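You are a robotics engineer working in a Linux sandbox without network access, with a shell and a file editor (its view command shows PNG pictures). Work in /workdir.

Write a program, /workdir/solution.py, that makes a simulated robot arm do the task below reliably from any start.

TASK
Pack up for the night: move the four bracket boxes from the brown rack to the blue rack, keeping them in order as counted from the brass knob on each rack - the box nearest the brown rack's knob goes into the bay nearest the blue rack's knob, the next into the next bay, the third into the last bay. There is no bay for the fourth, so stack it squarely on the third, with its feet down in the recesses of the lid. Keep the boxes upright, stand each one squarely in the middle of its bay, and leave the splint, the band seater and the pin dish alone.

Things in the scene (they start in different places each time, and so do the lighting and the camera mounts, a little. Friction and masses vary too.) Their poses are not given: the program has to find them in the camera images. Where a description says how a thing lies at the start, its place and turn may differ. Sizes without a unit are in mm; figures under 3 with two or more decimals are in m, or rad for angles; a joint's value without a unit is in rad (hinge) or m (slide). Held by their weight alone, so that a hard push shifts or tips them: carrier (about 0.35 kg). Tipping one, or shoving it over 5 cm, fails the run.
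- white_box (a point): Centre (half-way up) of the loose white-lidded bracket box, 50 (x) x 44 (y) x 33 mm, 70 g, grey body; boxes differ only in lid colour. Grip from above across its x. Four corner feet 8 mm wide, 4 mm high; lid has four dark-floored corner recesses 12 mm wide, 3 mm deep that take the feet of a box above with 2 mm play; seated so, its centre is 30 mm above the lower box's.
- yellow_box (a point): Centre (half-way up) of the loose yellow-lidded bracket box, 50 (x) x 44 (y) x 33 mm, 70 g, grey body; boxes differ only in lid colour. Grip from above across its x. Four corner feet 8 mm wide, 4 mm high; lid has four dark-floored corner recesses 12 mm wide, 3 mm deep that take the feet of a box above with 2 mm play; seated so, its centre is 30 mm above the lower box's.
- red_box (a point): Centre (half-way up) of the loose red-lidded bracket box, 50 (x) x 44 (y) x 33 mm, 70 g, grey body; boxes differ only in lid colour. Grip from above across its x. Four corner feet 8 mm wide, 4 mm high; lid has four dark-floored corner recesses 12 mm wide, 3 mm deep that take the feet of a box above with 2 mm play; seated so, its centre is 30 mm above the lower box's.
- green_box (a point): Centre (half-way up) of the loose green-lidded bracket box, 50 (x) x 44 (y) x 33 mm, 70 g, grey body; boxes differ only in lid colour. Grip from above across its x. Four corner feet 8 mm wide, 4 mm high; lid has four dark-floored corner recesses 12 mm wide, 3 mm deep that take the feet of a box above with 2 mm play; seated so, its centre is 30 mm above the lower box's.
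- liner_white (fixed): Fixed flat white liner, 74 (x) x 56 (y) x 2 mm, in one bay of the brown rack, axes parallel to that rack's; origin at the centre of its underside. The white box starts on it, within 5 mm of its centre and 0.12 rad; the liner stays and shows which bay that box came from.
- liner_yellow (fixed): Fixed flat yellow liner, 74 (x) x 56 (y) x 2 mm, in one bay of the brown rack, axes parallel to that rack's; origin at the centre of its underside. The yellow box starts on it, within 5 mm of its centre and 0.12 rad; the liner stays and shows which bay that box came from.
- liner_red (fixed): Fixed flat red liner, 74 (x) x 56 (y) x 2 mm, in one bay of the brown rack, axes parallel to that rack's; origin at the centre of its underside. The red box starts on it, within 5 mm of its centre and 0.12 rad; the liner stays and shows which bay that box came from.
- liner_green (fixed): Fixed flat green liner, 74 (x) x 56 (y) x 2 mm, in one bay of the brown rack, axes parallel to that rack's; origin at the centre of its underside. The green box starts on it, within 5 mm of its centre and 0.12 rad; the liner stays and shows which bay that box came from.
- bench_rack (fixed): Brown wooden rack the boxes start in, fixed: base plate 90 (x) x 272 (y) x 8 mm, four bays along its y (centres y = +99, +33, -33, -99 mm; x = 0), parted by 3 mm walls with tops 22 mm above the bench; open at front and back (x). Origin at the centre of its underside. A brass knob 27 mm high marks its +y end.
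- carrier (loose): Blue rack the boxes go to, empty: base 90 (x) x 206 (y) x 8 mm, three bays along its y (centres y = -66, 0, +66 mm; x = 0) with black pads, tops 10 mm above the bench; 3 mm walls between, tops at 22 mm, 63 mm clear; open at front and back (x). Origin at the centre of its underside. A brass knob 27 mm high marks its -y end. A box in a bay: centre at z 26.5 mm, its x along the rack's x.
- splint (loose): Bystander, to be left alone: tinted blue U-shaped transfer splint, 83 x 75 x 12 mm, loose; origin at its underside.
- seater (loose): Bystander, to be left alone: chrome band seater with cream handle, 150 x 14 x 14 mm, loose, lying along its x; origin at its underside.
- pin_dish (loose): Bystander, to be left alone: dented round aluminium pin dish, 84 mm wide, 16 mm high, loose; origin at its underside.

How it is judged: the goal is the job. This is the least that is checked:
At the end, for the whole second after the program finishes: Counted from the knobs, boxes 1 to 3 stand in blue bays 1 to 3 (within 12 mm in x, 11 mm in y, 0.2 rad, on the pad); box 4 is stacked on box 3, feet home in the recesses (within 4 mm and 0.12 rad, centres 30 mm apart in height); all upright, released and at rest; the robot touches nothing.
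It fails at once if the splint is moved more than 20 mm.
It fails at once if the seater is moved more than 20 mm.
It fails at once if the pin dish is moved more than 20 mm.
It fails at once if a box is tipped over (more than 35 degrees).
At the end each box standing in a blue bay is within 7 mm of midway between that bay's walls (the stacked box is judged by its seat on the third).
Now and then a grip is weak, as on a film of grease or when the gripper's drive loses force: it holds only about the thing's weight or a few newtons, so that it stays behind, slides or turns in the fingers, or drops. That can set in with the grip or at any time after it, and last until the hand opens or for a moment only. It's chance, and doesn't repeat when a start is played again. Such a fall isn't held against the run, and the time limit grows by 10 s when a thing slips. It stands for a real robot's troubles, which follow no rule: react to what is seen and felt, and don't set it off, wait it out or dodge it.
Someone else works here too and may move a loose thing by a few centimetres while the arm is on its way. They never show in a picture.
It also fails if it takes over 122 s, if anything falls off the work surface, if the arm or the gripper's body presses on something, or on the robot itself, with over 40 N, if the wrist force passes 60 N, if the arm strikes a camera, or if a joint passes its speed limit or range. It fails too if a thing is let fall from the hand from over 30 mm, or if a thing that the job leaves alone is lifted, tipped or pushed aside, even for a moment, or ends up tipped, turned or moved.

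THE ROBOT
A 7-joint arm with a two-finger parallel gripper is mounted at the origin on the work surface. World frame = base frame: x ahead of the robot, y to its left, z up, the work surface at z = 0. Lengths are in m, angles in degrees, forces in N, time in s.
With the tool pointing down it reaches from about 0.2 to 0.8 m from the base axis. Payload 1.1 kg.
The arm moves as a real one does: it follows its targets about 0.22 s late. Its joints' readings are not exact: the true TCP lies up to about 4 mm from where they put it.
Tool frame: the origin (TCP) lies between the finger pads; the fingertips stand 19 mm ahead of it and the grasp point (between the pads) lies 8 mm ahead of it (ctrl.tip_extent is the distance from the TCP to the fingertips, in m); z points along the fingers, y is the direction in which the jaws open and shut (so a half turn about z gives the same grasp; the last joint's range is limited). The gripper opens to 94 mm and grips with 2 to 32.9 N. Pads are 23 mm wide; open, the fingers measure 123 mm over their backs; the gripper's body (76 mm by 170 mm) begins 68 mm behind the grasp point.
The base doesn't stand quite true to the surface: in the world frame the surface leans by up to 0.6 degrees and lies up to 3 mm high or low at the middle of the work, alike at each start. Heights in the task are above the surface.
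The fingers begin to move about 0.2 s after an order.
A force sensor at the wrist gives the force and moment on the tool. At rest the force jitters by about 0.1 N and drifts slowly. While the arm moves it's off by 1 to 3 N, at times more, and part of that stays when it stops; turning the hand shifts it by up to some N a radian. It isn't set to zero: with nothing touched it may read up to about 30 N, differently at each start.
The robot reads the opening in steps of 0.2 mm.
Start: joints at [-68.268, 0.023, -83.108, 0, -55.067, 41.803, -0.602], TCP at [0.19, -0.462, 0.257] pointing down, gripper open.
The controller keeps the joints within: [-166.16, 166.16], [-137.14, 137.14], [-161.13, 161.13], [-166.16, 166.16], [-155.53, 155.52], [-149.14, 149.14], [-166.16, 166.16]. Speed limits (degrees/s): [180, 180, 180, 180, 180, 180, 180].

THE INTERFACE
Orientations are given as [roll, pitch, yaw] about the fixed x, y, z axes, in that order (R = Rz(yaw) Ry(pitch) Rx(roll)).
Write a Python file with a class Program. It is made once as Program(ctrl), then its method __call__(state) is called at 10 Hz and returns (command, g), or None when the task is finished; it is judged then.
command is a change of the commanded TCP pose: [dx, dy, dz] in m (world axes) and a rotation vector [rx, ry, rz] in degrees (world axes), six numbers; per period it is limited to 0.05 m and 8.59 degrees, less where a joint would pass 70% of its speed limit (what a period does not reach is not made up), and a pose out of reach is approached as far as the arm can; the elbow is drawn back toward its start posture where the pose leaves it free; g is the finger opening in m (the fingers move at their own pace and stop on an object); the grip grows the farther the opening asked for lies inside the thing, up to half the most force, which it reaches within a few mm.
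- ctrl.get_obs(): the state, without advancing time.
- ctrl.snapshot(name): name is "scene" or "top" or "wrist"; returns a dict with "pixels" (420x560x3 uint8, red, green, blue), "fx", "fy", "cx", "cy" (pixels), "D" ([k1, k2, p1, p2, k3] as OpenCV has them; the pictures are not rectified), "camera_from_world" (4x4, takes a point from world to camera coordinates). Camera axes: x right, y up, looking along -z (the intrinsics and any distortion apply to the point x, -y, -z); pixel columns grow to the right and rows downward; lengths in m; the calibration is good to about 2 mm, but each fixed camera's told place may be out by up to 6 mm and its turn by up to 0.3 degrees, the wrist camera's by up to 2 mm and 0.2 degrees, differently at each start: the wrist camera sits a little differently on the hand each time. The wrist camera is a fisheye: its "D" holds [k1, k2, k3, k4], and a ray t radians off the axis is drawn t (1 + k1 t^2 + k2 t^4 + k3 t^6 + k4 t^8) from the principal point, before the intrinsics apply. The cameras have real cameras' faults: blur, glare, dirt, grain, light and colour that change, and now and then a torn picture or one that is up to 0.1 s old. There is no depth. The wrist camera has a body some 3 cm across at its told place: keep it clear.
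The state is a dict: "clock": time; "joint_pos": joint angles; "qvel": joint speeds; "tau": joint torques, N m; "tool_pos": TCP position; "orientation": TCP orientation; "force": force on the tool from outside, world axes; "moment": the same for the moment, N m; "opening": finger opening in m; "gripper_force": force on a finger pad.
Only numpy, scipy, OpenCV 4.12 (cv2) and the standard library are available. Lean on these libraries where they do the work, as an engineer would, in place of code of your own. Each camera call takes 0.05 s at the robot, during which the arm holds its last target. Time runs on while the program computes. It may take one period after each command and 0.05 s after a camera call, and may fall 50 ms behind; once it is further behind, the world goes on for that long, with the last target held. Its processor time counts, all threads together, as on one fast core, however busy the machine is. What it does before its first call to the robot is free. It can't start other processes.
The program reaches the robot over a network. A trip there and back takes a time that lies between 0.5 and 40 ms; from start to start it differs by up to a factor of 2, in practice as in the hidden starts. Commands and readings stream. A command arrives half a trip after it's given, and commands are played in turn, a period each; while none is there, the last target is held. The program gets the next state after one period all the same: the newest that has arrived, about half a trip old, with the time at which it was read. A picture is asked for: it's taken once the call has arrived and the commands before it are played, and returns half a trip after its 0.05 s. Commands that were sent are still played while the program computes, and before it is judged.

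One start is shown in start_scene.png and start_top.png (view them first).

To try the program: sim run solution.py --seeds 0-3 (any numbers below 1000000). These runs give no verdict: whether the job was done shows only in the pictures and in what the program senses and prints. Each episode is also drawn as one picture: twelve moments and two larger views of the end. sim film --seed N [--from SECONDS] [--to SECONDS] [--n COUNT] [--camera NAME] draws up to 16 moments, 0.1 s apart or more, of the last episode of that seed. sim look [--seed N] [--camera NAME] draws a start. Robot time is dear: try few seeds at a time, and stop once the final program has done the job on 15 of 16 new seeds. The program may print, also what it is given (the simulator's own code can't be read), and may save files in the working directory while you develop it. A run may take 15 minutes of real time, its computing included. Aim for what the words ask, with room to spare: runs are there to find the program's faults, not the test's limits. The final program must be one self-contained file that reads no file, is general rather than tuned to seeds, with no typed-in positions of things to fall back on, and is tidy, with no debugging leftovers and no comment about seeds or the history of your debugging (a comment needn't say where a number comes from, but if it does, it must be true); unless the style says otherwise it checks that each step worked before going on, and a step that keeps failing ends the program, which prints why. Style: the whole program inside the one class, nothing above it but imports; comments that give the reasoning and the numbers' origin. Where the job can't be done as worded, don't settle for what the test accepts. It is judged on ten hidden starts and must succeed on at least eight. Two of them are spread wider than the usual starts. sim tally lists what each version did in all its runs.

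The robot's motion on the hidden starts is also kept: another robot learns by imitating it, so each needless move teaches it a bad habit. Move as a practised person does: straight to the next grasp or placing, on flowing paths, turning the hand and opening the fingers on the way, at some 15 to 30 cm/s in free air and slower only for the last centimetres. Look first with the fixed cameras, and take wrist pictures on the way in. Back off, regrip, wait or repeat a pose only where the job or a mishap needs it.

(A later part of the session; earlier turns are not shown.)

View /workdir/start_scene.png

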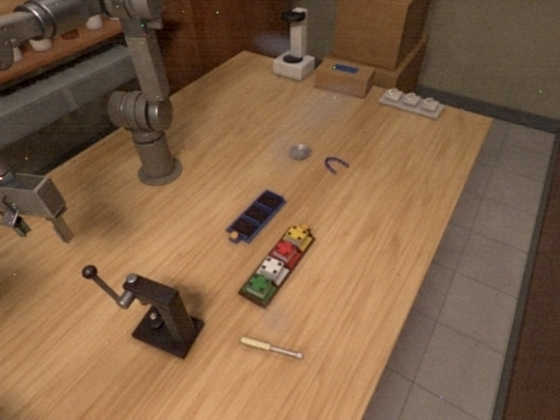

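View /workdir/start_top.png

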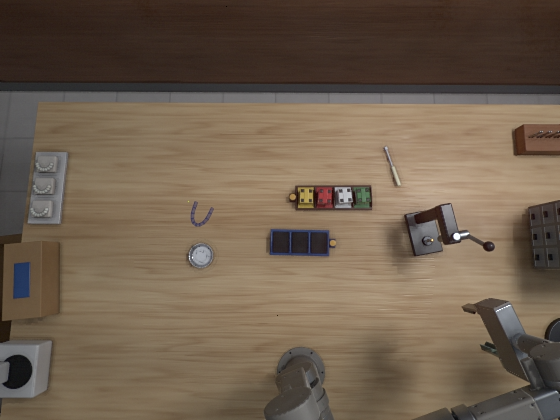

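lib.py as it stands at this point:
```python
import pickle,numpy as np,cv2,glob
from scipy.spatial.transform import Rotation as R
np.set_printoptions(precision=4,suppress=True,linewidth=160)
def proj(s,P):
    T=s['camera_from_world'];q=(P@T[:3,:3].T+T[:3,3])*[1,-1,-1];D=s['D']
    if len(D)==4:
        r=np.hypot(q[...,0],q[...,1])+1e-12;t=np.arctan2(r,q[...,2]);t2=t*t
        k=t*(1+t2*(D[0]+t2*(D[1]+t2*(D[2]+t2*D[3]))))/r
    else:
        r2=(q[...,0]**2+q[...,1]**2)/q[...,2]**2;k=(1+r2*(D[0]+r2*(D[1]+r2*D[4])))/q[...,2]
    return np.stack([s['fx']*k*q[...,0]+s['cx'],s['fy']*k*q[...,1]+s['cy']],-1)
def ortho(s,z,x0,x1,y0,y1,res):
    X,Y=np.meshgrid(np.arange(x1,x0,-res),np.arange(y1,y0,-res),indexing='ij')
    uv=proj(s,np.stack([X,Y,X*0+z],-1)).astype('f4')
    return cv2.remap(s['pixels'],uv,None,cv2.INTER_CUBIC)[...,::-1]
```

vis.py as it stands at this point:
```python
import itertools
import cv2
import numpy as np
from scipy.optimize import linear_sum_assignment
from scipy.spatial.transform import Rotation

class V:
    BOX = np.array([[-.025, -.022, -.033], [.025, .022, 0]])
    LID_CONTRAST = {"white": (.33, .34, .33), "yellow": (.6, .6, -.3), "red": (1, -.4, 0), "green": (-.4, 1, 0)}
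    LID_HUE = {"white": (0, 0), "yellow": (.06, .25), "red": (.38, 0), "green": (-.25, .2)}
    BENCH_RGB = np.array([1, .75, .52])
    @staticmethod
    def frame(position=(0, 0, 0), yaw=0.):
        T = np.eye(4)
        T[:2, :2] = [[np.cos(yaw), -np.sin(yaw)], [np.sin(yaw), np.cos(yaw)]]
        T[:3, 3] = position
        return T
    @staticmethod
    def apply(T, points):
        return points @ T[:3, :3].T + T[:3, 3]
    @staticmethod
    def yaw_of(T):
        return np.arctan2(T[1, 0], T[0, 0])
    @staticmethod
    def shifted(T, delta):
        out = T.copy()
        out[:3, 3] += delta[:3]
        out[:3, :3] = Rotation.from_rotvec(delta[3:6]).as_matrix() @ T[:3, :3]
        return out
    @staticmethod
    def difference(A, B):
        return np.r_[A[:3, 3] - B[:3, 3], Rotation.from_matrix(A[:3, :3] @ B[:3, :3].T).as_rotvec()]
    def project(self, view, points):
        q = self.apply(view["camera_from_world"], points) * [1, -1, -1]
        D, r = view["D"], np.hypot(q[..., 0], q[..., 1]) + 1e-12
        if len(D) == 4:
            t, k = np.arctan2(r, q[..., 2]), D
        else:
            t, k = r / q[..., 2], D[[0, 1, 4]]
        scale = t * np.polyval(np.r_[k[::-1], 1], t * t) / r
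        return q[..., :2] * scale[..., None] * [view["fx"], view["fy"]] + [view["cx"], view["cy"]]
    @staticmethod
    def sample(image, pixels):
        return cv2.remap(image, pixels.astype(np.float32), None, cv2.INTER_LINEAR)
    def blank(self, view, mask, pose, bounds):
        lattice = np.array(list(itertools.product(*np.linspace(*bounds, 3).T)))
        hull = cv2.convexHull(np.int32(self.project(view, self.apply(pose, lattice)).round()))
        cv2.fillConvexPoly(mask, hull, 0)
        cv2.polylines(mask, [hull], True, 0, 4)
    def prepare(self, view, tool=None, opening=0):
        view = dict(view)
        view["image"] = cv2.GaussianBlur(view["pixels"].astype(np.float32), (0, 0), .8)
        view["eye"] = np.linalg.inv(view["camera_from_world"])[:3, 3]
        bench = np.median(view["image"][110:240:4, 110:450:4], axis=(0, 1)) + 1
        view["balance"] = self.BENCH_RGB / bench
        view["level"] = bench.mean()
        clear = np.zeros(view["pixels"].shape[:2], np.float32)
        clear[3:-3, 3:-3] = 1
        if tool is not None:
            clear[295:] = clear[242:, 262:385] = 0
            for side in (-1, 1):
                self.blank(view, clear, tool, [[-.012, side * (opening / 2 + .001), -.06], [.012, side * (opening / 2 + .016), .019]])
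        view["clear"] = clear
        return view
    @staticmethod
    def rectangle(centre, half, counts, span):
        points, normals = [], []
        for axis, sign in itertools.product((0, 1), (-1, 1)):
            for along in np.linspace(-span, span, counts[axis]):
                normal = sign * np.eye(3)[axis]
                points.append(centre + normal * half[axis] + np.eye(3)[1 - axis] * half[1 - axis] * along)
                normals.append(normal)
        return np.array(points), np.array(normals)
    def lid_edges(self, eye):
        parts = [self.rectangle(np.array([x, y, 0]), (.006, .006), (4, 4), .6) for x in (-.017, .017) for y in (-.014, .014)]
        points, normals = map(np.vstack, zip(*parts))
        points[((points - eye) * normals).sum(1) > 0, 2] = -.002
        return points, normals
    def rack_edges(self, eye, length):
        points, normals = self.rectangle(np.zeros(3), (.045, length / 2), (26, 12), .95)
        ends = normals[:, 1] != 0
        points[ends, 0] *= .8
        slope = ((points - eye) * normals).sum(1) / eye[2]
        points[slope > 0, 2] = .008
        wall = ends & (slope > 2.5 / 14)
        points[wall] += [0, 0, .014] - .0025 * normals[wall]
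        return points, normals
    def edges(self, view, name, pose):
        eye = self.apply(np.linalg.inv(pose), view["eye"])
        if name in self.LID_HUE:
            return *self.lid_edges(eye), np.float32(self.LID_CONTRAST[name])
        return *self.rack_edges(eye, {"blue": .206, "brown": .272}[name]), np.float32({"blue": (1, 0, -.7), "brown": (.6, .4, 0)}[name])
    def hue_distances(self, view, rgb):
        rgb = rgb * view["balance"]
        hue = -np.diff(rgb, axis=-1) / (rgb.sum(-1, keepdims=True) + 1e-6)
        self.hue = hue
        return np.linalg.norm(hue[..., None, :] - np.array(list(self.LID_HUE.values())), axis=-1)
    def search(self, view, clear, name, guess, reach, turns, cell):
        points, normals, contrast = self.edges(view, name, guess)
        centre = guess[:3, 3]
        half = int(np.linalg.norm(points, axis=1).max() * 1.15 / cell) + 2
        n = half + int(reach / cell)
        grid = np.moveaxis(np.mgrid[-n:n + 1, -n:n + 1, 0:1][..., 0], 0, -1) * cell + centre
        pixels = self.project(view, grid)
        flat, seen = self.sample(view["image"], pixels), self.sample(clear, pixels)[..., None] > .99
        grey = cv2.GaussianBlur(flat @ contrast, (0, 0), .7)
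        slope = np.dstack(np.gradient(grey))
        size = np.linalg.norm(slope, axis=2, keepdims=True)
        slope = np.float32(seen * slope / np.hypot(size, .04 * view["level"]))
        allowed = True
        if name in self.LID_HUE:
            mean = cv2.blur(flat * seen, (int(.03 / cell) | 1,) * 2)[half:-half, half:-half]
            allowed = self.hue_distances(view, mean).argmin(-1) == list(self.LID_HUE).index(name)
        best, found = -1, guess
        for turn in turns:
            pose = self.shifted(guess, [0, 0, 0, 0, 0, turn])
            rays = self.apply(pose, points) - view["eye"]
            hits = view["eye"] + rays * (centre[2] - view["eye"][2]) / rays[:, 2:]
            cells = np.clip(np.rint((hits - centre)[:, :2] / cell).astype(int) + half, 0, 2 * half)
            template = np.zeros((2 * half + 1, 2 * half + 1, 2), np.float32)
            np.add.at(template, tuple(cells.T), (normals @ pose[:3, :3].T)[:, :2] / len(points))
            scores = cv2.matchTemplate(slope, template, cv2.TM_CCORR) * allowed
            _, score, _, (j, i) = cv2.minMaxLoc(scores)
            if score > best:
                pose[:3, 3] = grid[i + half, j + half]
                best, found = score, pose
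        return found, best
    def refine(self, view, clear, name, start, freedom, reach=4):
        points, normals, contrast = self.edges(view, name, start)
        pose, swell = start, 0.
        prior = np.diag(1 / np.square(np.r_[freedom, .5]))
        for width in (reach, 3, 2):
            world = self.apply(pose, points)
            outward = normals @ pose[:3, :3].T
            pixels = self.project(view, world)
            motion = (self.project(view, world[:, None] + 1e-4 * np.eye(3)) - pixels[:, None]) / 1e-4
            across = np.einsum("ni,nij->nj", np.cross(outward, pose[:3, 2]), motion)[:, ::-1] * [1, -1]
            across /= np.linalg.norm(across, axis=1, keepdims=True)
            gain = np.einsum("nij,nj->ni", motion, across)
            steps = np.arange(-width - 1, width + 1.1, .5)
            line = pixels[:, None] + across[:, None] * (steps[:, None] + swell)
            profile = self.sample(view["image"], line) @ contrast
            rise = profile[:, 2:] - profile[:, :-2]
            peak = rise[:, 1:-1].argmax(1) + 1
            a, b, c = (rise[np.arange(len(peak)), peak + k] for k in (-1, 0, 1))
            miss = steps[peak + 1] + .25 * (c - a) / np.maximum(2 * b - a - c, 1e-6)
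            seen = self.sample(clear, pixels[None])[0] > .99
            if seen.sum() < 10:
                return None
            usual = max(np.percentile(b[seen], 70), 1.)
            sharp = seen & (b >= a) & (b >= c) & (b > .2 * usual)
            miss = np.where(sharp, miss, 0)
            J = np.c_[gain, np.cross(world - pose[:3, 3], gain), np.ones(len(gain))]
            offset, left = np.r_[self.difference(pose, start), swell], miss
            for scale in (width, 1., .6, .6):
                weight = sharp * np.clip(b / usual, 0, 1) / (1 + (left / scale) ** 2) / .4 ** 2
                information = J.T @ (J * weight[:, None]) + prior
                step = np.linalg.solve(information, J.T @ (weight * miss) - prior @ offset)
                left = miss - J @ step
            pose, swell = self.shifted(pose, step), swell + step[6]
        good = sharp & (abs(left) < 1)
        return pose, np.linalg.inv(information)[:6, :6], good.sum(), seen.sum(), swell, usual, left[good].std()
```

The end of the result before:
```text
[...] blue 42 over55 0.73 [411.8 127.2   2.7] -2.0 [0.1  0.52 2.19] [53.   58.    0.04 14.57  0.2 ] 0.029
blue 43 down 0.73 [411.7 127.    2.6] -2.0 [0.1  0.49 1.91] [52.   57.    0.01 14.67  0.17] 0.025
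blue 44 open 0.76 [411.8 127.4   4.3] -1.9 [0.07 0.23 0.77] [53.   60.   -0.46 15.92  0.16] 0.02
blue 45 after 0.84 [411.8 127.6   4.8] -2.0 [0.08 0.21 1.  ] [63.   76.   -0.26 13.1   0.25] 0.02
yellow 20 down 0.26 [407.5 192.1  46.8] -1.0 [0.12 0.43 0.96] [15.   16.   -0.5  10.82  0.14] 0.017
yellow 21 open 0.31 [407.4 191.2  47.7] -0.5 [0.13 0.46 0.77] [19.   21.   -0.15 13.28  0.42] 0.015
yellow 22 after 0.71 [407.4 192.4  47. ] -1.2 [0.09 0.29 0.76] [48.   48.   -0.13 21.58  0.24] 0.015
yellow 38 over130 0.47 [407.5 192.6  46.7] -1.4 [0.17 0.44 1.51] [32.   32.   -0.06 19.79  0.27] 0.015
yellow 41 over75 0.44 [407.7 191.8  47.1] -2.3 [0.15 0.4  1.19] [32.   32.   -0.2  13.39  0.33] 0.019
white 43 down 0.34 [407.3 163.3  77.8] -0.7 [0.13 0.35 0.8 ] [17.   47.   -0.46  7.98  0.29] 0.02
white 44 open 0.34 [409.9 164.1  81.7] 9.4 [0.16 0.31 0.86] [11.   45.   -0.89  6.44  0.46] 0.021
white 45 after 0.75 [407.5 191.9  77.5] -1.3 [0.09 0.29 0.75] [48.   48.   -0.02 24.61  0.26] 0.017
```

```bash
cd /workdir; cat > solution.py <<'E'
from collections import deque
from itertools import product
from types import SimpleNamespace

import cv2
import numpy as np
from scipy.optimize import linear_sum_assignment
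from scipy.spatial.transform import Rotation


class Program:
    """Moves the four bracket boxes from the brown rack to the blue one, in order from the knobs.

    The fixed cameras find the racks, their knobs and the order of the lids. Wrist pictures taken
    on the way in then keep each pose up to date, that of the box in the hand too. Held box and
    target are thus measured by the same camera, and its mounting error and the arm's error cancel.

    Poses are 4x4 matrices, in m and rad. A box's origin is here the centre of its lid's top.
    The job is written as generators that yield one command a period.
    """

    # Sizes from the task description; bounds are [low corner, high corner] in the thing's frame.
    BOX = np.array([[-.025, -.022, -.033], [.025, .022, 0]])
    LID_HEIGHT = .043               # pad or liner top at 10 mm, plus the box's 33 mm
    STACK_RISE = .030
    RACK_LENGTH = {"brown": .272, "blue": .206}
    BAYS = {"brown": (.099, .033, -.033, -.099), "blue": (-.066, 0, .066)}  # from the knob on
    KNOB_Y = {"brown": .145, "blue": -.112}     # 9 mm past the base's end, as read from pictures

    # Colours measured in sample pictures. A hue is (R - G, G - B) / (R + G + B) once the picture
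    # is balanced so that the bench has its usual colour.
    BENCH_RGB = np.array([1, .75, .52])
    LID_HUE = {"white": (.03, .03), "yellow": (.09, .2), "red": (.38, .02), "green": (-.15, .2)}
    # RGB weights that rise across a thing's edges: from recess to lid, or from rack to bench.
    CONTRAST = {"white": (.33, .34, .33), "yellow": (.6, .6, -.3), "red": (1, -.4, 0),
                "green": (-.4, 1, 0), "brown": (.6, .4, 0), "blue": (1, 0, -.7)}

    PERIOD = .1
    SPEED = .27                     # in free air
    TURN_RATE = 1.2                 # rad/s, under the controller's 8.59 degrees a period
    OPEN = .076                     # 13 mm to spare on each side of a box
    SHUT = .040                     # 10 mm inside a box: full grip, and a lost box shows at once
    GRIP_DEPTH = .022               # fingertips below the lid, so 11 mm above the feet
    GRIP_SHIFT = .003               # box toward the camera, which then sees its front recesses
    DOWN = np.diag([1., -1, -1, 1])
    TRIES = 5

    def __init__(self, ctrl):
        cv2.setNumThreads(1)
        self.ctrl = ctrl
        self.state = self.tool = self.target = None     # readings; read and commanded TCP pose
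        self.velocity = np.zeros(3)
        self.forces = deque(maxlen=11)
        self.opening = self.OPEN
        self.mount = self.bracket = None    # wrist camera on the hand; corner of what blocks it
        self.source = self.carrier = None
        self.boxes = []
        self.held = self.grip = None        # the box in the hand, and its pose in the tool frame
        self.floor = 0.                     # height of the bench under the blue rack
        self.job = self.run()

    def __call__(self, state):
        tool = self.frame(state["tool_pos"])
        tool[:3, :3] = Rotation.from_euler("xyz", state["orientation"], degrees=True).as_matrix()
        if self.state is None:
            self.target = self.frame(tool[:3, 3], self.yaw_of(tool)) @ self.DOWN
        elif state["clock"] > self.state["clock"]:
            self.velocity = (tool - self.tool)[:3, 3] / (state["clock"] - self.state["clock"])
        self.state, self.tool = state, tool
        self.forces.append(state["force"][2])
        try:
            return next(self.job, None)
        except RuntimeError as reason:
            print(f"Stopped: {reason}")
            return None

    # ------------------------------------------------------------------ the job

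    def run(self):
        yield from self.survey()
        while (box := self.next_box()) is not None:
            box.tries += 1
            if box.tries > self.TRIES:
                raise RuntimeError(f"the {box.name} box is not in place after {self.TRIES} tries")
            trouble = (yield from self.pick(box)) or (yield from self.place(box))
            if trouble:
                print(f"{self.state['clock']:.1f} s, {box.name} box: {trouble}")
            elif self.next_box() is None:
                yield from self.withdraw()
        print("Packed, from the knob: " + ", ".join(box.name for box in self.boxes))

    def next_box(self):
        """The first box not in place. It takes two pictures in a row to doubt a placed one."""
        third, fourth = self.boxes[2:]
        for box in self.boxes:
            if not box.placed or box.complaints >= 2 and not (box is third and fourth.placed):
                return box
        return None

    def pick(self, box):
        """Grips the box. Returns what went wrong, if anything."""
        searched = box.lost or box.placed
        box.placed, box.complaints = False, 0
        self.opening = self.OPEN
        if searched:
            yield from self.find(box)
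        side, self.opening, offset = self.plan_grasp(box)
        # From 7 cm above the grasp the camera sees the whole lid past the hand.
        outcome = yield from self.travel(lambda: box.pose @ side @ offset, box, .075, searched)
        if outcome != "arrived":
            box.lost = True
            return f"{outcome} on the way to the grasp"
        if self.next_box() is not box:
            return "an earlier box has to be put right first"
        # The fingers start 0.2 s late, in which time the arm covers its last 6 mm.
        yield from self.wait(lambda: self.tool[2, 3] - self.target[2, 3] < .006, .6)
        self.opening = self.SHUT
        yield from self.wait(lambda: False, .2)
        self.look()
        yield from self.wait(lambda: self.state["opening"] < .052, 1.)
        if not self.gripping():
            box.lost = True
            return "the fingers did not close on it"
        # The arm is at rest: any drift of the summed commands from its pose can be dropped.
        self.target[:3, 3] = self.tool[:3, 3]
        # The jaws square and centre the box; where the camera sees their centre is good to 2 mm.
        x, _, z = (np.linalg.inv(self.tool) @ box.pose)[:3, 3]
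        self.held, self.grip = box, self.frame((x, 0, z)) @ np.linalg.inv(side)
        box.cov[:3, :3] += np.outer(self.tool[:3, 1], self.tool[:3, 1]) * .002 ** 2
        if not any(other.placed for other in self.boxes) and not searched:
            self.floor = box.pose[2, 3] - self.LID_HEIGHT
        return None

    def place(self, box):
        """Sets the held box down in its place. Returns what went wrong, if anything."""
        stacking = box is self.boxes[3]
        support = self.boxes[2] if stacking else self.carrier
        half_turn = self.nearest_turn(self.seat(box), np.linalg.inv(self.grip))
        searched = False

        def goal():
            return self.seat(box) @ half_turn @ np.linalg.inv(self.grip)

        for attempt in range(self.TRIES):
            # The held box hides the lower lid until it is some 6 cm above its seat.
            outcome = yield from self.travel(goal, support, .085 if stacking else .06, searched)
            if outcome == "arrived":
                outcome = yield from self.touch_down()
            if outcome == "dropped":
                self.held, box.lost = None, True
                return "it slipped out of the fingers"
            if outcome == "touched":
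                self.look()
                error = self.difference(self.tool, goal())
                # Feet that miss the recesses stand 3 mm high, a box on a wall 12 mm. If a second
                # try ends as high, the height may be misjudged: let go and see how the box sits.
                too_high = .002 if stacking and attempt == 0 else .007
                if error[2] < too_high and np.linalg.norm(error[:2]) < .005:
                    break
            print(f"{self.state['clock']:.1f} s, {box.name} box: not seated ({outcome})")
            searched = outcome == "lost sight"
            if searched:
                yield from self.find(support)
        else:
            raise RuntimeError(f"the {box.name} box will not go down into its place")
        self.opening = self.OPEN
        box.pose = self.frame(box.pose[:3, 3], self.yaw_of(box.pose))
        box.cov += np.diag(np.square([.001, .001, .001, 0, 0, .01]))    # it may settle a little
        self.held, box.placed = None, True
        if not stacking:
            self.floor = box.pose[2, 3] - self.LID_HEIGHT
        if not (yield from self.wait(lambda: self.state["opening"] > .052, 2.)):
            raise RuntimeError("the fingers do not open")
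        return None

    def touch_down(self):
        """Creeps on at 1 cm/s until the support is felt, for at most 8 mm."""
        for tick in range(12):
            if not self.gripping():
                return "dropped"
            if self.push() > 2:         # creeping, the reading wanders by less than 1 N
                break
            yield self.command(self.shifted(self.target, [0, 0, -.001 * (tick < 8), 0, 0, 0]))
        # In a weak grip the box slides up instead of pushing back, but is down all the same.
        yield self.ease_off()
        return "touched"

    def withdraw(self):
        """Lifts the hand clear and checks the finished rack."""
        start = self.state["clock"]
        yield from self.glide(self.shifted(self.target, [0, 0, .08, 0, 0, 0]))
        for _ in range(3):
            self.look(self.boxes[3])
            yield self.command(self.target)
        if self.boxes[3].seen_at < start:
            yield from self.find(self.boxes[3])
            self.boxes[3].placed = self.in_place(self.boxes[3])

    def seat(self, box):
        """The pose in which the box belongs."""
        if box.slot == 3:
            pose, height = self.boxes[2].pose, self.LID_HEIGHT + self.STACK_RISE
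        else:
            pose = self.carrier.pose @ self.frame((0, self.BAYS["blue"][box.slot], 0))
            height = self.LID_HEIGHT
        return self.frame((*pose[:2, 3], self.floor + height), self.yaw_of(pose))

    def in_place(self, box):
        """Whether x, y, z and turn are within limits somewhat tighter than the task's."""
        off = np.linalg.inv(self.seat(box)) @ box.pose
        limits = (.0028, .0028, .005, .08) if box.slot == 3 else (.008, .005, .008, .12)
        return bool(np.all(np.abs([*off[:3, 3], off[1, 0]]) < limits)) and off[2, 2] > .99

    def gripping(self):
        return abs(self.state["opening"] - .05) < .003

    def push(self):
        """Upward force on the hand. The sensor has no zero, so the last second's median serves."""
        return self.forces[-1] - np.median(self.forces)

    def nearest_turn(self, pose, hand):
        """No turn or a half turn of a box, whichever spares the last joint: both look alike."""
        def cost(turn):
            goal = pose @ turn @ hand
            swing = np.arctan2(*goal[1::-1, 3]) - np.arctan2(*self.tool[1::-1, 3])
            yaw = self.difference(goal, self.tool)[5]
            last_joint = self.state["joint_pos"][6] + np.degrees(swing - yaw)
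            return abs(yaw) + max(abs(last_joint) - 160, 0)     # its range ends at 166 degrees
        return min((self.frame(), self.frame(yaw=np.pi)), key=cost)

    def plan_grasp(self, box):
        """The hand's orientation on the box, its opening, and its offset in its own frame.

        In a bay the usual grasp is free. Elsewhere the fingers may have to open less, move
        along the box or stop higher to miss walls and other boxes.
        """
        side = self.frame(yaw=np.pi / 2) @ self.DOWN
        side = self.nearest_turn(box.pose, side) @ side
        obstacles = [(other.pose, self.BOX[1, :2]) for other in self.boxes if other is not box]
        for rack in (self.source, self.carrier):
            base = self.frame((*rack.pose[:2, 3], self.floor), self.yaw_of(rack.pose))
            obstacles.append((base @ self.frame((0, self.KNOB_Y[rack.name], .027)), (.011, .011)))
            for bay, wall in product(self.BAYS[rack.name], (-.033, .033)):
                obstacles.append((base @ self.frame((0, bay + wall, .022)), (.04, .0015)))
        options = []
        for opening, shift in product((self.OPEN, .06), (self.GRIP_SHIFT, -.005, .011, -.012)):
            across = np.linspace(.025, opening / 2 + .0145, 4)      # a finger is 14.5 mm thick
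            tips = np.array(list(product(shift + np.linspace(-.012, .012, 5),
                                         np.r_[across, -across], [self.GRIP_DEPTH])))
            tips, depth = self.apply(box.pose @ side, tips), self.GRIP_DEPTH
            for top, half in obstacles:
                local = self.apply(np.linalg.inv(top), tips)
                over = np.all(np.abs(local[:, :2]) < np.add(half, .003), axis=1)
                depth = min(depth, self.GRIP_DEPTH - .003 + local[over, 2].min(initial=1))
            options.append((depth - .3 * abs(shift) + .1 * opening, opening, shift, depth))
        _, opening, shift, depth = max(options)
        return side, opening, self.frame((shift, 0, max(depth, .008) - self.ctrl.tip_extent))

    # ------------------------------------------------------------------ motion

    def command(self, pose):
        step = self.difference(pose, self.target)
        self.target = pose.copy()
        return np.r_[step[:3], np.degrees(step[3:])], self.opening

    def wait(self, done, seconds):
        for _ in range(round(seconds / self.PERIOD)):
            if done():
                break
            yield self.command(self.target)
        return done()

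    def ease_off(self):
        """Takes back the descent that the lagging arm has yet to make: 1 mm of it presses 5 N."""
        owed = max(self.tool[2, 3] - self.target[2, 3], 0)
        return self.command(self.shifted(self.target, [0, 0, min(owed, .03), 0, 0, 0]))

    def glide(self, goal):
        """An eased move to a pose in free air, gaining its height first."""
        start = self.target
        way = self.difference(goal, start)
        seconds = max(np.linalg.norm(way[:3]) / self.SPEED, np.linalg.norm(way[3:]) / self.TURN_RATE)
        for u in np.linspace(0, 1, int(2 * seconds / self.PERIOD) + 4)[1:]:
            eased = u * u * (3 - 2 * u)
            yield self.command(self.shifted(start, way * eased ** np.array([2, 2, 1, 2, 2, 2])))

    def arch(self, start, goal, rise):
        """A path up, over and down, as offsets (shift, rotation vector) from the start pose.

        Its top is about `rise` above the higher end. Its first and last 3 cm are vertical, which
        takes the fingers past a box and a held box past its neighbours.
        """
        way = self.difference(goal, start)
        up = np.array([0, 0, 1., 0, 0, 0])
        leave, arrive = .03 * up, way + .03 * up
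        distance = np.linalg.norm(way[:2])
        if way[2] < -.07:
            # Already high. Going sideways first keeps the hand near the base, inside the tall
            # press that stands between the arm's start pose and the racks.
            corners = [0 * up, way * [0, .5, 0, .5, .5, .5], way * (1 - .7 * up), arrive]
            corners[2][2] = max(corners[2][2], arrive[2])
        else:
            # A cubic Bezier curve gets 3/4 of the way to its inner control points.
            top = max(way[2], 0) + min(rise, .05 + distance)
            height = (top - (leave[2] + arrive[2]) / 8) / .75
            corners = [leave, height * up, way * (1 - up) + height * up, arrive]
        u = np.linspace(0, 1, 60)[:, None]
        curve = np.hstack([(1 - u) ** 3, 3 * u * (1 - u) ** 2, 3 * u * u * (1 - u), u ** 3]) @ corners
        return np.vstack([0 * up, curve, way])

    def travel(self, goal, thing, rise, trusted):
        """Flies an arch to goal(), bending it as wrist pictures correct the pose of `thing`.

        Returns "arrived", or why not: "touched", "dropped", "lost sight", "target moved" or
        "held up". A `trusted` thing has just been found and need not be seen again.
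        """
        start, aim = self.target, goal()
        place = speed = 0.
        since_look, waited, checked = 0, 0, False
        for _ in range(100):
            change = self.difference(goal(), aim)
            size = max(np.linalg.norm(change[:3]) / .012, np.linalg.norm(change[3:]) / .05)
            path = self.arch(start, aim, rise)
            if size > .5 and place > len(path) - 2:
                return "target moved"       # too low by now to go 6 mm or more sideways
            aim = self.shifted(aim, change / max(size, 1))
            path = self.arch(start, aim, rise)
            # Turning counts as distance, at the rate at which both reach their speed limits.
            legs = np.diff(path, axis=0) * np.repeat([1, self.SPEED / self.TURN_RATE], 3)
            length = np.r_[0, np.cumsum(np.linalg.norm(legs, axis=1) + 1e-9)]
            done = np.interp(place, np.arange(len(path)), length)
            left = length[-1] - done
            if left < 1e-4:
                return "arrived"

            # Two holds that a normal approach flies through: 4 cm up unless the target has just
            # been seen where it is aimed at, and 5 mm up until the lagging arm is over it.
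            behind = self.difference(self.tool, aim)
            fresh = trusted or self.state["clock"] - thing.seen_at < 1.
            checked = checked and left < .04 or fresh and thing.doubt is None and size <= 1
            hold = 0. if np.linalg.norm(behind[:2]) < .0015 or left < .0045 else .005
            hold = hold if checked else .04
            # Speeding up at 0.6 m/s2 from a soft start, and slowing in step with the way left.
            speed = min(self.SPEED, speed + (.06 if speed else .02), .02 + 3 * left)
            step = np.clip(left - hold, 0, speed * self.PERIOD)
            if step < 1e-5:
                speed, waited = 0., waited + 1
                if waited > (12 if checked else 5):
                    return "held up" if checked else "lost sight"
                if checked and np.linalg.norm(self.velocity) < .002:
                    self.target = self.tool.copy()      # the controller cut a command short
            place = np.interp(done + step, length, np.arange(len(path)))
            offset = [np.interp(done + step, length, column) for column in path.T]
            yield self.command(self.shifted(start, offset))

            if self.held is not None:
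                self.held.pose = self.tool @ self.grip
                if not self.gripping():
                    return "dropped"
            if done > .02 and self.push() > 7:          # well over the 1 to 3 N due to moving
                yield self.ease_off()
                return "touched"
            # A picture stalls the commands for most of a period, so they are spaced out.
            since_look += 1
            urgent = thing.doubt is not None or not checked and left < .07
            if urgent or done > .04 and .008 < left < .3 and since_look >= (3 if left < .15 else 5):
                self.look(thing)
                since_look = 0
        return "held up"

    # ------------------------------------------------------------------ keeping track of things

    @staticmethod
    def new_thing(name, pose, slot=None):
        """What is known of a thing; at first as unsure as the fixed cameras and the start spread."""
        return SimpleNamespace(name=name, slot=slot, pose=pose, doubt=None, lost=False,
                               cov=np.diag(np.square([.008, .008, .005, .002, .002, .1])),
                               seen_at=-np.inf, seen_from=pose[:3, 3].copy(),
                               placed=False, complaints=0, tries=0)

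    def survey(self):
        """Finds both racks, their knob ends and the order of the lids with the fixed cameras."""
        self.learn_hand()
        for _ in range(self.TRIES):
            views = [self.picture("top"), self.picture("scene")]
            brown = self.find_rack(views, "brown")
            blue = self.find_rack(views, "blue")
            if brown is not None and blue is not None:
                break
            yield self.command(self.target)
        else:
            raise RuntimeError("the fixed cameras do not show both racks and their knobs")
        self.source, self.carrier = self.new_thing("brown", brown), self.new_thing("blue", blue)
        lids = [brown @ self.frame((0, y, self.LID_HEIGHT)) for y in self.BAYS["brown"]]
        middle = np.array(list(product((-.004, 0, .004), (-.004, 0, .004), [0])))
        spots = np.array([self.apply(lid, middle) for lid in lids])
        misfit = sum(self.hue_misfit(view, self.colours(view, spots).mean(1)) for view in views)
        for slot, colour in zip(*linear_sum_assignment(misfit)):
            self.boxes.append(self.new_thing(list(self.LID_HUE)[colour], lids[slot], slot))

    def learn_hand(self):
        """Notes where the wrist camera sits, and the corner of the bracket that blocks its view."""
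        shot = self.ctrl.snapshot("wrist")
        self.mount = shot["camera_from_world"] @ self.tool
        # In sample pictures its top lay in rows 243 to 255, its left side in columns 265 to 280.
        pixels = shot["pixels"].astype(float)
        strips = pixels[238:261, 290:340].mean(1), pixels[262:292, 259:286].mean(0)
        row, column = (np.linalg.norm(s[2:] - s[:-2], axis=1) for s in strips)
        self.bracket = (238 + np.argmax(row > .6 * row.max()),
                        259 + np.argmax(column > .6 * column.max()))

    def find_rack(self, views, name):
        """A rack's pose anywhere in reach, or None. Its area is then barred to later searches."""
        def scan(view, guess, reach, turns):
            return *self.search(view, view["clear"], name, guess, reach, turns, .004), view

        anywhere = self.frame((.5, 0, 0)), .36, np.radians(np.arange(-90, 90, 6))
        pose, score, view = scan(views[0], *anywhere)
        if score < .15:                     # dirt or glare spoils the top view
            pose, score, view = max((pose, score, view), scan(views[1], *anywhere),
                                    key=lambda found: found[1])
        fit = self.refine(view, view["clear"], name, pose, [.02, .02, 1e-4, 1e-4, 1e-4, .2])
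        if score <= 0 or fit is None:
            return None
        # The knob shows as a disc, 22 mm across, brighter and yellower than the ring around it.
        circle = np.array([(np.cos(a), np.sin(a), 0) for a in np.arange(12) * np.pi / 6])
        rings = np.array([.005 * circle, .015 * circle]) + (0, self.KNOB_Y[name], .027)
        turns, brass = (self.frame(), self.frame(yaw=np.pi)), np.zeros(2)
        for each in views:
            seen = fit.pose if each is view else scan(each, fit.pose, .016, [0])[0]
            for end, turn in enumerate(turns):
                disc, ring = self.colours(each, self.apply(seen @ turn, rings)).mean(1)
                brass[end] += (disc - ring) @ (.5, .5, -.5) / each["level"] * (1 if each is view else .3)
            half = self.RACK_LENGTH[name] / 2
            self.blank(each, each["clear"], seen, [[-.045, -half, 0], [.045, half, .03]])
        if np.ptp(brass) < .02:
            return None
        return fit.pose @ turns[brass.argmax()]

    def look(self, wanted=None):
        """Takes a wrist picture and updates all that it shows well. Returns the picture."""
        view = self.picture("wrist")
        if self.held is not None:
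            self.measure_grip(view)
            self.blank(view, view["clear"], self.held.pose, self.BOX)
        carrier_seen = self.track(view, self.carrier, wanted)
        for box in self.boxes:
            covered = box.slot == 2 and self.boxes[3].placed
            if box is self.held or box.lost or covered:
                continue
            if self.track(view, box, wanted) and box.placed and (carrier_seen or box.slot == 3):
                box.complaints = 0 if self.in_place(box) else box.complaints + 1
        return view

    def measure_grip(self, view):
        """Updates the held box's pose in the hand, where it may have slid down or turned."""
        box, tool = self.held, view["tool"]
        box.pose = tool @ self.grip
        box.cov[2, 2] += .0007 ** 2
        freedom = [.003, .003, .005, .002, .002, .01]
        fit = self.refine(view, view["clear"], box.name, box.pose, freedom)
        if self.convincing(fit, 12) and self.agrees(box.pose, box.cov, fit):
            self.blend(box, fit)
        else:
            fits = [fit] + [self.refine(view, view["clear"], box.name,
                                        self.shifted(box.pose, [0, 0, -slide, 0, 0, 0]), freedom)
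                            for slide in (.005, .01, .015, .02)]
            fits = [fit for fit in fits if self.convincing(fit, 16)]
            if fits:
                fit = max(fits, key=lambda fit: fit.support)
                box.pose, box.cov = fit.pose, fit.cov
        self.grip = np.linalg.inv(tool) @ box.pose

    def track(self, view, thing, wanted):
        """Looks for a thing within 6 cm of where it was. True if that gave a sure pose."""
        rack = thing is self.carrier
        clear, guess = self.unhidden(view, thing), thing.pose.copy()
        if rack:
            guess[2, 3] = self.floor
        # Seen flatter than about 40 degrees from the vertical, things hide one another.
        ray = guess[:3, 3] - view["eye"]
        if np.linalg.norm(ray[:2]) > -ray[2] * (1. if rack else .75):
            return False
        outline = self.project(view, self.apply(guess, self.edges(view, thing.name, guess)[0]))
        needed = 40 if rack else 20
        if thing is not wanted and self.sample(clear, outline[None]).sum() < 1.4 * needed:
            return False
        turns, cell = (np.arange(-20, 21, 4), .003) if rack else (np.arange(-24, 25, 8), .0015)
        pose, _ = self.search(view, clear, thing.name, guess, .06, np.radians(turns), cell)
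        fit = self.refine(view, clear, thing.name, pose,
                          [.02, .02, .002 if rack else .01, .002, .002, .2])
        if not self.convincing(fit, needed, .55 if rack else .75):
            return False
        # A picture may be 0.1 s old, which displaces it along the hand's path.
        fit.cov[:3, :3] += np.outer(self.velocity, self.velocity) * .035 ** 2
        # The arm's own error, up to 4 mm over its reach, changes as it moves.
        drift = .0003 + .01 * np.linalg.norm(view["eye"] - thing.seen_from)
        thing.cov += np.diag(np.square([drift, drift, drift, .001, .001, .003]))
        thing.seen_from = view["eye"]
        if self.agrees(thing.pose, thing.cov, fit):
            self.blend(thing, fit)
        elif thing.doubt is not None and self.agrees(thing.doubt.pose, thing.doubt.cov, fit):
            self.relocate(thing, fit)
        else:
            thing.doubt = fit               # moved, or a bad picture: the next one decides
            return False
        thing.doubt, thing.seen_at = None, self.state["clock"]
        return True

    def unhidden(self, view, thing):
        """The picture's mask for a thing: the rack is hidden by the boxes as well as the hand."""
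        clear = view["clear"].copy()
        if thing is self.carrier:
            for box in self.boxes:
                self.blank(view, clear, box.pose, self.BOX)
        return clear

    @staticmethod
    def convincing(fit, needed, share=.75):
        return fit is not None and fit.matched >= max(needed, share * fit.visible)

    def agrees(self, pose, cov, fit):
        """Whether a fit lies within five standard deviations of a pose."""
        miss = self.difference(fit.pose, pose)
        return miss @ np.linalg.solve(cov + fit.cov, miss) < 25

    def blend(self, thing, fit):
        """A Kalman update."""
        gain = thing.cov @ np.linalg.inv(thing.cov + fit.cov)
        thing.pose = self.shifted(thing.pose, gain @ self.difference(fit.pose, thing.pose))
        thing.cov = thing.cov - gain @ thing.cov

    def relocate(self, thing, fit):
        """Accepts that a thing has moved. The blue rack takes its boxes along."""
        if thing is self.carrier:
            motion = fit.pose @ np.linalg.inv(thing.pose)
            for box in self.boxes:
                if box.placed:
                    moved = motion @ box.pose
                    box.pose = self.frame((*moved[:2, 3], box.pose[2, 3]), self.yaw_of(moved))
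                    box.cov += np.diag(np.square([.003, .003, 0, 0, 0, .03]))
                    box.seen_at = -np.inf
        thing.pose, thing.cov, thing.doubt, thing.lost = fit.pose, fit.cov, None, False

    def find(self, thing):
        """After a mishap: rises to where the wrist camera has a free view, and searches widely."""
        centre = thing.pose[:3, 3].copy()
        for attempt, (back, aside) in enumerate(((.02, 0), (.07, .03), (.12, -.04), (0, -.04))):
            if attempt == 1:
                fit = self.search_widely(self.picture("scene"), thing, centre, .25, .003)
                centre = centre if fit is None else fit.pose[:3, 3]
            height = self.floor + (.14 if attempt == 0 else .18)
            above = self.frame((*centre[:2], height), self.yaw_of(self.target))
            yield from self.glide(above @ self.frame((back, aside, 0)) @ self.DOWN)
            yield from self.wait(lambda: np.linalg.norm(self.velocity) < .02, 1.)
            fit = self.search_widely(self.look(), thing, centre, .13, .002)
            if fit is not None:
                self.relocate(thing, fit)
                return
        raise RuntimeError(f"the {thing.name} {'rack' if thing is self.carrier else 'box'} is not to be seen")

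    def search_widely(self, view, thing, centre, reach, cell):
        """The best fit at any turn; a box may be on the bench, a rack or a box, and may lean."""
        clear, fits = self.unhidden(view, thing), []
        yaw, turns = self.yaw_of(thing.pose), np.radians(np.arange(-90, 90, 7.5))
        if thing is self.carrier:
            guess = self.frame((*centre[:2], self.floor), yaw)
            pose, _ = self.search(view, clear, thing.name, guess, reach, turns, .004)
            fit = self.refine(view, clear, thing.name, pose, [.02, .02, .002, .002, .002, .2])
            return fit if self.convincing(fit, 40, .5) else None
        for height in (.04, .07):
            guess = self.frame((*centre[:2], self.floor + height), yaw)
            pose, _ = self.search(view, clear, thing.name, guess, reach, turns, cell)
            fits.append(self.refine(view, clear, thing.name, pose, [.02, .02, .02, .002, .002, .2]))
            for lean in ((.3, 0), (-.3, 0), (0, .3), (0, -.3)):
                start = self.shifted(pose, np.r_[0, 0, 0, pose[:3, :2] @ lean])
                fit = self.refine(view, clear, thing.name, start, [.02, .02, .02, .2, .2, .2])
                if fit is not None and fit.pose[2, 2] < .99:        # leans by over 8 degrees
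                    fit.support -= 3        # two more freedoms always fit a little better
                    fits.append(fit)
        others = np.array([box.pose[:3, 3] for box in self.boxes if box is not thing])
        fits = [fit for fit in fits if self.convincing(fit, 36, .7)
                and np.linalg.norm(others - fit.pose[:3, 3], axis=1).min() > .02]
        return max(fits, key=lambda fit: fit.support, default=None)

    # ------------------------------------------------------------------ vision

    def picture(self, camera):
        """A snapshot with what the fits need; "clear" masks the pixels that show the scene."""
        view = dict(self.ctrl.snapshot(camera))
        place = np.linalg.inv(view["camera_from_world"])
        image = cv2.GaussianBlur(view["pixels"].astype(np.float32), (0, 0), .8)
        bench = np.median(image[110:240:4, 110:450:4], axis=(0, 1)) + 1     # fills most of this
        clear = np.zeros(image.shape[:2], np.float32)
        clear[3:-3, 3:-3] = 1
        view.update(image=image, clear=clear, eye=place[:3, 3],
                    balance=self.BENCH_RGB / bench, level=bench.mean())
        if camera == "wrist":
            view["tool"] = place @ self.mount
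            row, column = self.bracket
            clear[295:] = clear[row:, column:385] = 0       # the hand's body, and the bracket
            gap = self.state["opening"] / 2
            for side in (-1, 1):
                self.blank(view, clear, view["tool"], [[-.012, side * (gap + .001), -.06],
                                                       [.012, side * (gap + .016), .019]])
        return view

    def project(self, view, points):
        """Pixels of world points, for arrays of any shape."""
        q = self.apply(view["camera_from_world"], points) * [1, -1, -1]
        D, r = np.asarray(view["D"]), np.hypot(q[..., 0], q[..., 1]) + 1e-12
        # Fisheye, or pinhole with radial distortion (these cameras have no tangential part).
        t, k = (np.arctan2(r, q[..., 2]), D) if len(D) == 4 else (r / q[..., 2], D[[0, 1, 4]])
        scale = t * np.polyval(np.r_[k[::-1], 1], t * t) / r
        return q[..., :2] * scale[..., None] * [view["fx"], view["fy"]] + [view["cx"], view["cy"]]

    @staticmethod
    def sample(image, pixels):
        return cv2.remap(image, pixels.astype(np.float32), None, cv2.INTER_LINEAR)

    def colours(self, view, points):
        return self.sample(view["image"], self.project(view, points))

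    def blank(self, view, mask, pose, bounds):
        """Takes a cuboid, with 2 pixels around it, out of a mask."""
        lattice = np.array(list(product(*np.linspace(*bounds, 3).T)))
        hull = cv2.convexHull(np.int32(self.project(view, self.apply(pose, lattice)).round()))
        cv2.fillConvexPoly(mask, hull, 0)
        cv2.polylines(mask, [hull], True, 0, 4)

    def hue_misfit(self, view, rgb):
        """Distance of colours from each lid's hue, which glare may bleach halfway to white."""
        rgb = rgb * view["balance"]
        hue = -np.diff(rgb, axis=-1) / (rgb.sum(-1, keepdims=True) + 1e-6)
        lids = np.array(list(self.LID_HUE.values()))
        white = np.array(self.LID_HUE["white"])
        return np.min([np.linalg.norm(hue[..., None, :] - white - (lids - white) * depth, axis=-1)
                       for depth in (.5, 1)], axis=0)

    @staticmethod
    def rectangle(centre, half, spots):
        """Points on a level rectangle's x and y sides, with their outward normals."""
        axes = np.eye(3)
        return np.array([(centre + axes[k] * sign * half[k] + axes[1 - k] * half[1 - k] * along,
                          axes[k] * sign)
                         for k in (0, 1) for sign in (-1, 1) for along in spots[k]])

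    def edges(self, view, name, pose):
        """Points on a thing's visible edges, and the directions in which its contrast rises."""
        eye = self.apply(np.linalg.inv(pose), view["eye"])

        def split(rectangles):
            points, normals = np.vstack(rectangles).transpose(1, 0, 2)
            return points, normals, ((points - eye) * normals).sum(1) / eye[2]

        if name in self.LID_HUE:
            # The 12 mm recesses lie 2 mm inside the lid's rim, as measured in wrist pictures.
            spots = [np.linspace(-.6, .6, 4)] * 2
            points, normals, slant = split([self.rectangle((x, y, 0), (.006, .006), spots)
                                            for x, y in product((-.017, .017), (-.014, .014))])
            points[slant > 0, 2] = -.002    # a far side shows its 3 mm wall, darkening downward
            return points, normals
        # The base's outline, except the middle of the ends, where the knob may be. Seen from
        # within, it is the plate's top edge, or the end wall's, 14 mm higher and 2.5 mm inside.
        spots = np.linspace(-.95, .95, 24), np.r_[-.8:-.4:5j, .4:.8:5j]
        points, normals, slant = split([self.rectangle((0, 0, 0), (.045, self.RACK_LENGTH[name] / 2), spots)])
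        points[slant > 0, 2] = .008
        wall = (normals[:, 1] != 0) & (slant > 2.5 / 14)
        points[wall] += (0, 0, .014) - .0025 * normals[wall]
        # The pads or liners. A wall, 12 mm higher and 3.5 mm outside, may hide a side of one;
        # in the brown rack the boxes hide those sides.
        spots = (-.6, 0, .6), (-.6, -.2, .2, .6) if name == "blue" else ()
        pads, outward, slant = split([self.rectangle((0, y, .01), (.037, .028), spots)
                                      for y in self.BAYS[name]])
        wall = (outward[:, 1] != 0) & (slant < -3.5 / 12)
        pads[wall] += (0, 0, .012) + .0035 * outward[wall]
        return np.vstack([points, pads]), np.vstack([normals, -outward])

    def search(self, view, clear, name, guess, reach, turns, cell):
        """Coarse pose and score: matches the thing's edges to a rectified picture's gradients."""
        centre, eye = guess[:3, 3], view["eye"]
        points, normals = self.edges(view, name, guess)
        half = int(np.linalg.norm(points, axis=1).max() * 1.1 / cell) + 2
        n = half + int(reach / cell)
        grid = np.moveaxis(np.mgrid[-n:n + 1, -n:n + 1, 0:1][..., 0], 0, -1) * cell + centre
        pixels = self.project(view, grid)
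        flat, seen = self.sample(view["image"], pixels), self.sample(clear, pixels)[..., None] > .99
        slope = np.dstack(np.gradient(cv2.GaussianBlur(flat @ self.CONTRAST[name], (0, 0), .7)))
        # Any clear edge counts the same, however it is lit; grain and noise count for little.
        slope /= np.hypot(np.linalg.norm(slope, axis=2, keepdims=True), .04 * view["level"])
        field = np.float32(np.dstack([slope * seen, seen]))
        inner = np.s_[half:-half, half:-half]
        penalty = 0.
        if name in self.LID_HUE:
            # All lids have the same edges: rule out other colours and the other boxes' places.
            misfit = self.hue_misfit(view, cv2.blur(flat * seen, (int(.03 / cell) | 1,) * 2)[inner])
            penalty = misfit[..., list(self.LID_HUE).index(name)] > misfit.min(-1) + .06
            for box in self.boxes:
                if box.name != name and not box.lost:
                    penalty |= np.linalg.norm(grid[inner] - box.pose[:3, 3], axis=2) < .02
        best, found = -np.inf, guess
        for turn in turns:
            pose = self.shifted(guess, [0, 0, 0, 0, 0, turn])
            rays = self.apply(pose, points) - eye
            hits = eye + rays * (centre[2] - eye[2]) / rays[:, 2:]
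            cells = np.clip(np.rint((hits - centre)[:, :2] / cell).astype(int) + half, 0, 2 * half)
            # An edge in plain view scores up to 1 but costs 0.45, so a missing one counts against.
            votes = np.c_[(normals @ pose[:3, :3].T)[:, :2], np.full(len(points), -.45)]
            template = np.zeros((2 * half + 1, 2 * half + 1, 3), np.float32)
            np.add.at(template, tuple(cells.T), votes / len(points))
            _, score, _, (j, i) = cv2.minMaxLoc(cv2.matchTemplate(field, template, cv2.TM_CCORR) - penalty)
            if score > best:
                pose[:3, 3] = grid[inner][i, j]
                best, found = score, pose
        return found, best

    def refine(self, view, clear, name, start, freedom):
        """Fits a pose to sub-pixel edges by reweighted least squares; None if too few show.

        `freedom` is how far each of the six coordinates may plausibly be from `start`. A seventh
        unknown, the swell, is how far blur and exposure move all edges toward their bright side.
        """
        points, normals = self.edges(view, name, start)
        pose, swell = start, 0.
        prior = np.diag(1 / np.square(np.r_[freedom, .5]))
        for width in (4, 3, 2):             # pixels searched on either side of each edge
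            world = self.apply(pose, points)
            pixels = self.project(view, world)
            seen = self.sample(clear, pixels[None])[0] > .99
            if seen.sum() < 10:
                return None
            motion = (self.project(view, world[:, None] + 1e-4 * np.eye(3)) - pixels[:, None]) / 1e-4
            along = np.einsum("ni,nij->nj", np.cross(normals @ pose[:3, :3].T, pose[:3, 2]), motion)
            across = along[:, ::-1] * [1, -1] / np.linalg.norm(along, axis=1, keepdims=True)
            steps = np.arange(-width - 1, width + 1.1, .5)
            lines = pixels[:, None] + across[:, None] * (steps[:, None] + swell)
            profile = self.sample(view["image"], lines) @ self.CONTRAST[name]
            rise = profile[:, 2:] - profile[:, :-2]
            peak = rise[:, 1:-1].argmax(1) + 1
            before, top, after = (rise[np.arange(len(peak)), peak + k] for k in (-1, 0, 1))
            strength = top / max(np.percentile(top[seen], 70), 1.)
            sharp = seen & (top >= before) & (top >= after) & (strength > .15)
            vertex = .25 * (after - before) / np.maximum(2 * top - before - after, 1e-6)
            left = miss = np.where(sharp, steps[peak + 1] + vertex, 0)
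            gain = np.einsum("nij,nj->ni", motion, across)
            J = np.c_[gain, np.cross(world - pose[:3, 3], gain), np.ones(len(gain))]
            strayed = np.r_[self.difference(pose, start), swell]
            for scale in (width, 1., .6, .6):
                weight = sharp * np.clip(strength, 0, 1) / (1 + (left / scale) ** 2) / .5 ** 2
                information = J.T @ (J * weight[:, None]) + prior
                step = np.linalg.solve(information, J.T @ (weight * miss) - prior @ strayed)
                left = miss - J @ step
            pose, swell = self.shifted(pose, step), swell + step[6]
        # Errors that more edges would not average out: 0.3 mm, and 0.7 % of the range.
        cov = np.linalg.inv(information)[:6, :6] + np.diag(np.square([3e-4] * 3 + [.002, .002, .004]))
        ray = .007 * (pose[:3, 3] - view["eye"])
        cov[:3, :3] += np.outer(ray, ray)
        return SimpleNamespace(pose=pose, cov=cov, visible=seen.sum(),
                               matched=(sharp & (abs(left) < 1)).sum(),
                               support=(sharp / (1 + (left / .5) ** 2)).sum())

    # ------------------------------------------------------------------ poses

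    @staticmethod
    def frame(position=(0, 0, 0), yaw=0.):
        pose = np.eye(4)
        pose[:2, :2] = [[np.cos(yaw), -np.sin(yaw)], [np.sin(yaw), np.cos(yaw)]]
        pose[:3, 3] = position
        return pose

    @staticmethod
    def yaw_of(pose):
        return np.arctan2(pose[1, 0], pose[0, 0])

    @staticmethod
    def apply(pose, points):
        return points @ pose[:3, :3].T + pose[:3, 3]

    @staticmethod
    def shifted(pose, change):
        """A pose moved by a shift and turned about its own origin by a rotation vector."""
        moved = pose.copy()
        moved[:3, 3] += change[:3]
        moved[:3, :3] = Rotation.from_rotvec(change[3:6]).as_matrix() @ pose[:3, :3]
        return moved

    @staticmethod
    def difference(pose, origin):
        """The change that takes `origin` to `pose`."""
        turn = Rotation.from_matrix(pose[:3, :3] @ origin[:3, :3].T)
        return np.r_[pose[:3, 3] - origin[:3, 3], turn.as_rotvec()]
E
cat > wrap.txt <<'E'

import pickle, time
Base = Program
class Rec:
    def __init__(s, c, o): s.c=c; s.o=o; s.tip_extent=c.tip_extent
    def snapshot(s, n):
        p=s.c.snapshot(n); s.o.pics.append((n,p,s.o.state)); return p
class Program(Base):
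    def __init__(s, c):
        s.pics=[]; s.log=[]; s.ev=[]; s.last=None
        Base.__init__(s, Rec(c, s))
    def f(s,T): return f"{np.round(T[:3,3]*1e3,1)} {np.degrees(s.yaw_of(T)):.1f} t{np.degrees(np.arccos(min(1,abs(T[2,2])))):.1f}"
    def e(s,t): s.ev.append(f"{s.state['clock']:.2f} #{len(s.pics)-1} {t}")
    def __call__(s, st):
        try: r=Base.__call__(s, st)
        except Exception:
            import traceback; print(traceback.format_exc()); r=None
        s.log.append((st, s.target.copy(), s.opening))
        if r is None:
            n=int(abs(s.pics[1][1]['camera_from_world'][0,3])*1e7)
            print('log',n,'final',[ (b.name,s.f(np.linalg.inv(s.seat(b))@b.pose)) for b in s.boxes])
            pickle.dump((s.log,s.pics,s.ev),open(f'/workdir/d/run{n}.pkl','wb'))
        return r
    def refine(s,*a):
        s.last=Base.refine(s,*a); return s.last
    def track(s,v,t,w):
        s.last=None; r=Base.track(s,v,t,w); l=s.last
        if l is not None: s.e(f"{'*' if t is w else ' '}{t.name} {r} {l.matched}/{l.visible} fit {s.f(l.pose)} bel {s.f(t.pose)} tool {np.round(v['tool'][:3,3]*1e3)} {'DOUBT' if t.doubt else ''}")
        return r
    def measure_grip(s,v):
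        Base.measure_grip(s,v); l=s.last
        s.e(f" grip {s.f(s.grip)} "+(f"fit {l.matched}/{l.visible} {s.f(np.linalg.inv(v['tool'])@l.pose)}" if l else 'none'))
    def relocate(s,t,f):
        print(f"{s.state['clock']:.1f} reloc",t.name,s.f(t.pose),'->',s.f(f.pose)); Base.relocate(s,t,f)
    def travel(s,g,t,*a):
        s.e(f'TRAVEL {t.name}'); r=yield from Base.travel(s,g,t,*a); s.e(f'END {r}'); s.g=g; return r
    def touch_down(s,*a):
        r=yield from Base.touch_down(s,*a); s.e(f'TOUCH {r} err {np.round(s.difference(s.tool,s.g())[:3]*1e3,1)} push {s.push():.1f}'); return r
E
cat > go.sh <<'E'
cd /workdir; cat solution.py wrap.txt > dev.py; sim run dev.py --seeds $1
E
cat > a.py <<'E'
from lib import *
import solution,time,types
for f in sorted(glob.glob('d/start*')):
    d=pickle.load(open(f,'rb'))
    P=solution.Program(types.SimpleNamespace(snapshot=lambda n:d[n],tip_extent=.019))
    o=[];S=P.search
    def s(*a):
        r=S(*a);o.append(round(r[1],2));return r
    P.search=s;ptp=np.ptp
    np.ptp=lambda b:(o.append(b.round(2)),ptp(b))[1]
    t=time.process_time();P(d['st']);np.ptp=ptp
    print(o,[(int(x.pose[0,3]*1e3),int(x.pose[1,3]*1e3),round(np.degrees(P.yaw_of(x.pose)))) for x in(P.source,P.carrier)],''.join(b.name[0] for b in P.boxes),np.array(P.bracket),round(time.process_time()-t,2))
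E
OPENBLAS_NUM_THREADS=1 python3 a.py
```

```text
[0.27, 0.2, array([0.38, 0.01]), 0.21, -0.0, array([0.54, 0.12])] [(566, 30, 8), (405, 134, -2)] ywgr [250 267] 0.42
[0.25, 0.1, array([0.36, 0.02]), 0.17, 0.01, array([0.63, 0.05])] [(466, 78, -8), (638, 87, 4)] wryg [252 275] 0.38
[0.37, 0.22, array([0.47, 0.07]), 0.14, 0.08, 0.08, array([0.45, 0.08])] [(519, 20, 5), (659, -88, -2)] wyrg [250 269] 0.58
[0.4, 0.24, array([ 0.46, -0.01]), 0.2, 0.11, array([0.53, 0.15])] [(563, -77, -6), (714, -41, 6)] gywr [250 268] 0.39
[0.31, 0.24, array([0.44, 0.01]), 0.15, 0.04, 0.01, array([0.55, 0.14])] [(500, -28, -7), (713, 48, -8)] rwgy [252 273] 0.57
[0.23, 0.16, array([0.43, 0.03]), 0.13, 0.07, 0.06, array([0.53, 0.14])] [(570, 42, -2), (707, 91, -3)] wygr [250 275] 0.53
[0.3, 0.19, array([0.49, 0.06]), 0.17, 0.03, array([0.56, 0.03])] [(590, 68, -6), (392, 173, -7)] wyrg [252 275] 0.36
[0.28, 0.36, array([ 0.37, -0.04]), 0.21, -0.03, array([0.49, 0.13])] [(666, -47, -4), (451, 93, -8)] rgyw [242 274] 0.42
[0.26, 0.21, array([0.37, 0.08]), 0.21, 0.04, array([0.55, 0.11])] [(594, 141, -5), (402, 156, 5)] ygwr [248 269] 0.41
[0.26, 0.25, array([ 0.29, -0.04]), 0.27, 0.05, array([0.49, 0.1 ])] [(668, 12, 2), (532, 29, -6)] wgyr [248 273] 0.36
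[0.31, 0.2, array([0.53, 0.02]), 0.18, 0.08, array([0.56, 0.17])] [(456, 94, -7), (580, -115, -6)] gryw [244 273] 0.42
[0.29, 0.21, array([ 0.39, -0.02]), 0.14, 0.06, 0.03, array([0.56, 0.14])] [(669, -7, -4), (472, 45, -9)] wyrg [250 275] 0.56
[0.22, 0.22, array([ 0.36, -0.02]), 0.17, 0.08, array([0.47, 0.15])] [(549, -30, 5), (430, -119, 7)] wrgy [249 275] 0.35
[0.28, 0.24, array([0.3 , 0.04]), 0.09, 0.07, 0.08, array([0.3, 0.1])] [(511, -2, -8), (661, -25, -6)] gwry [252 274] 0.51
```

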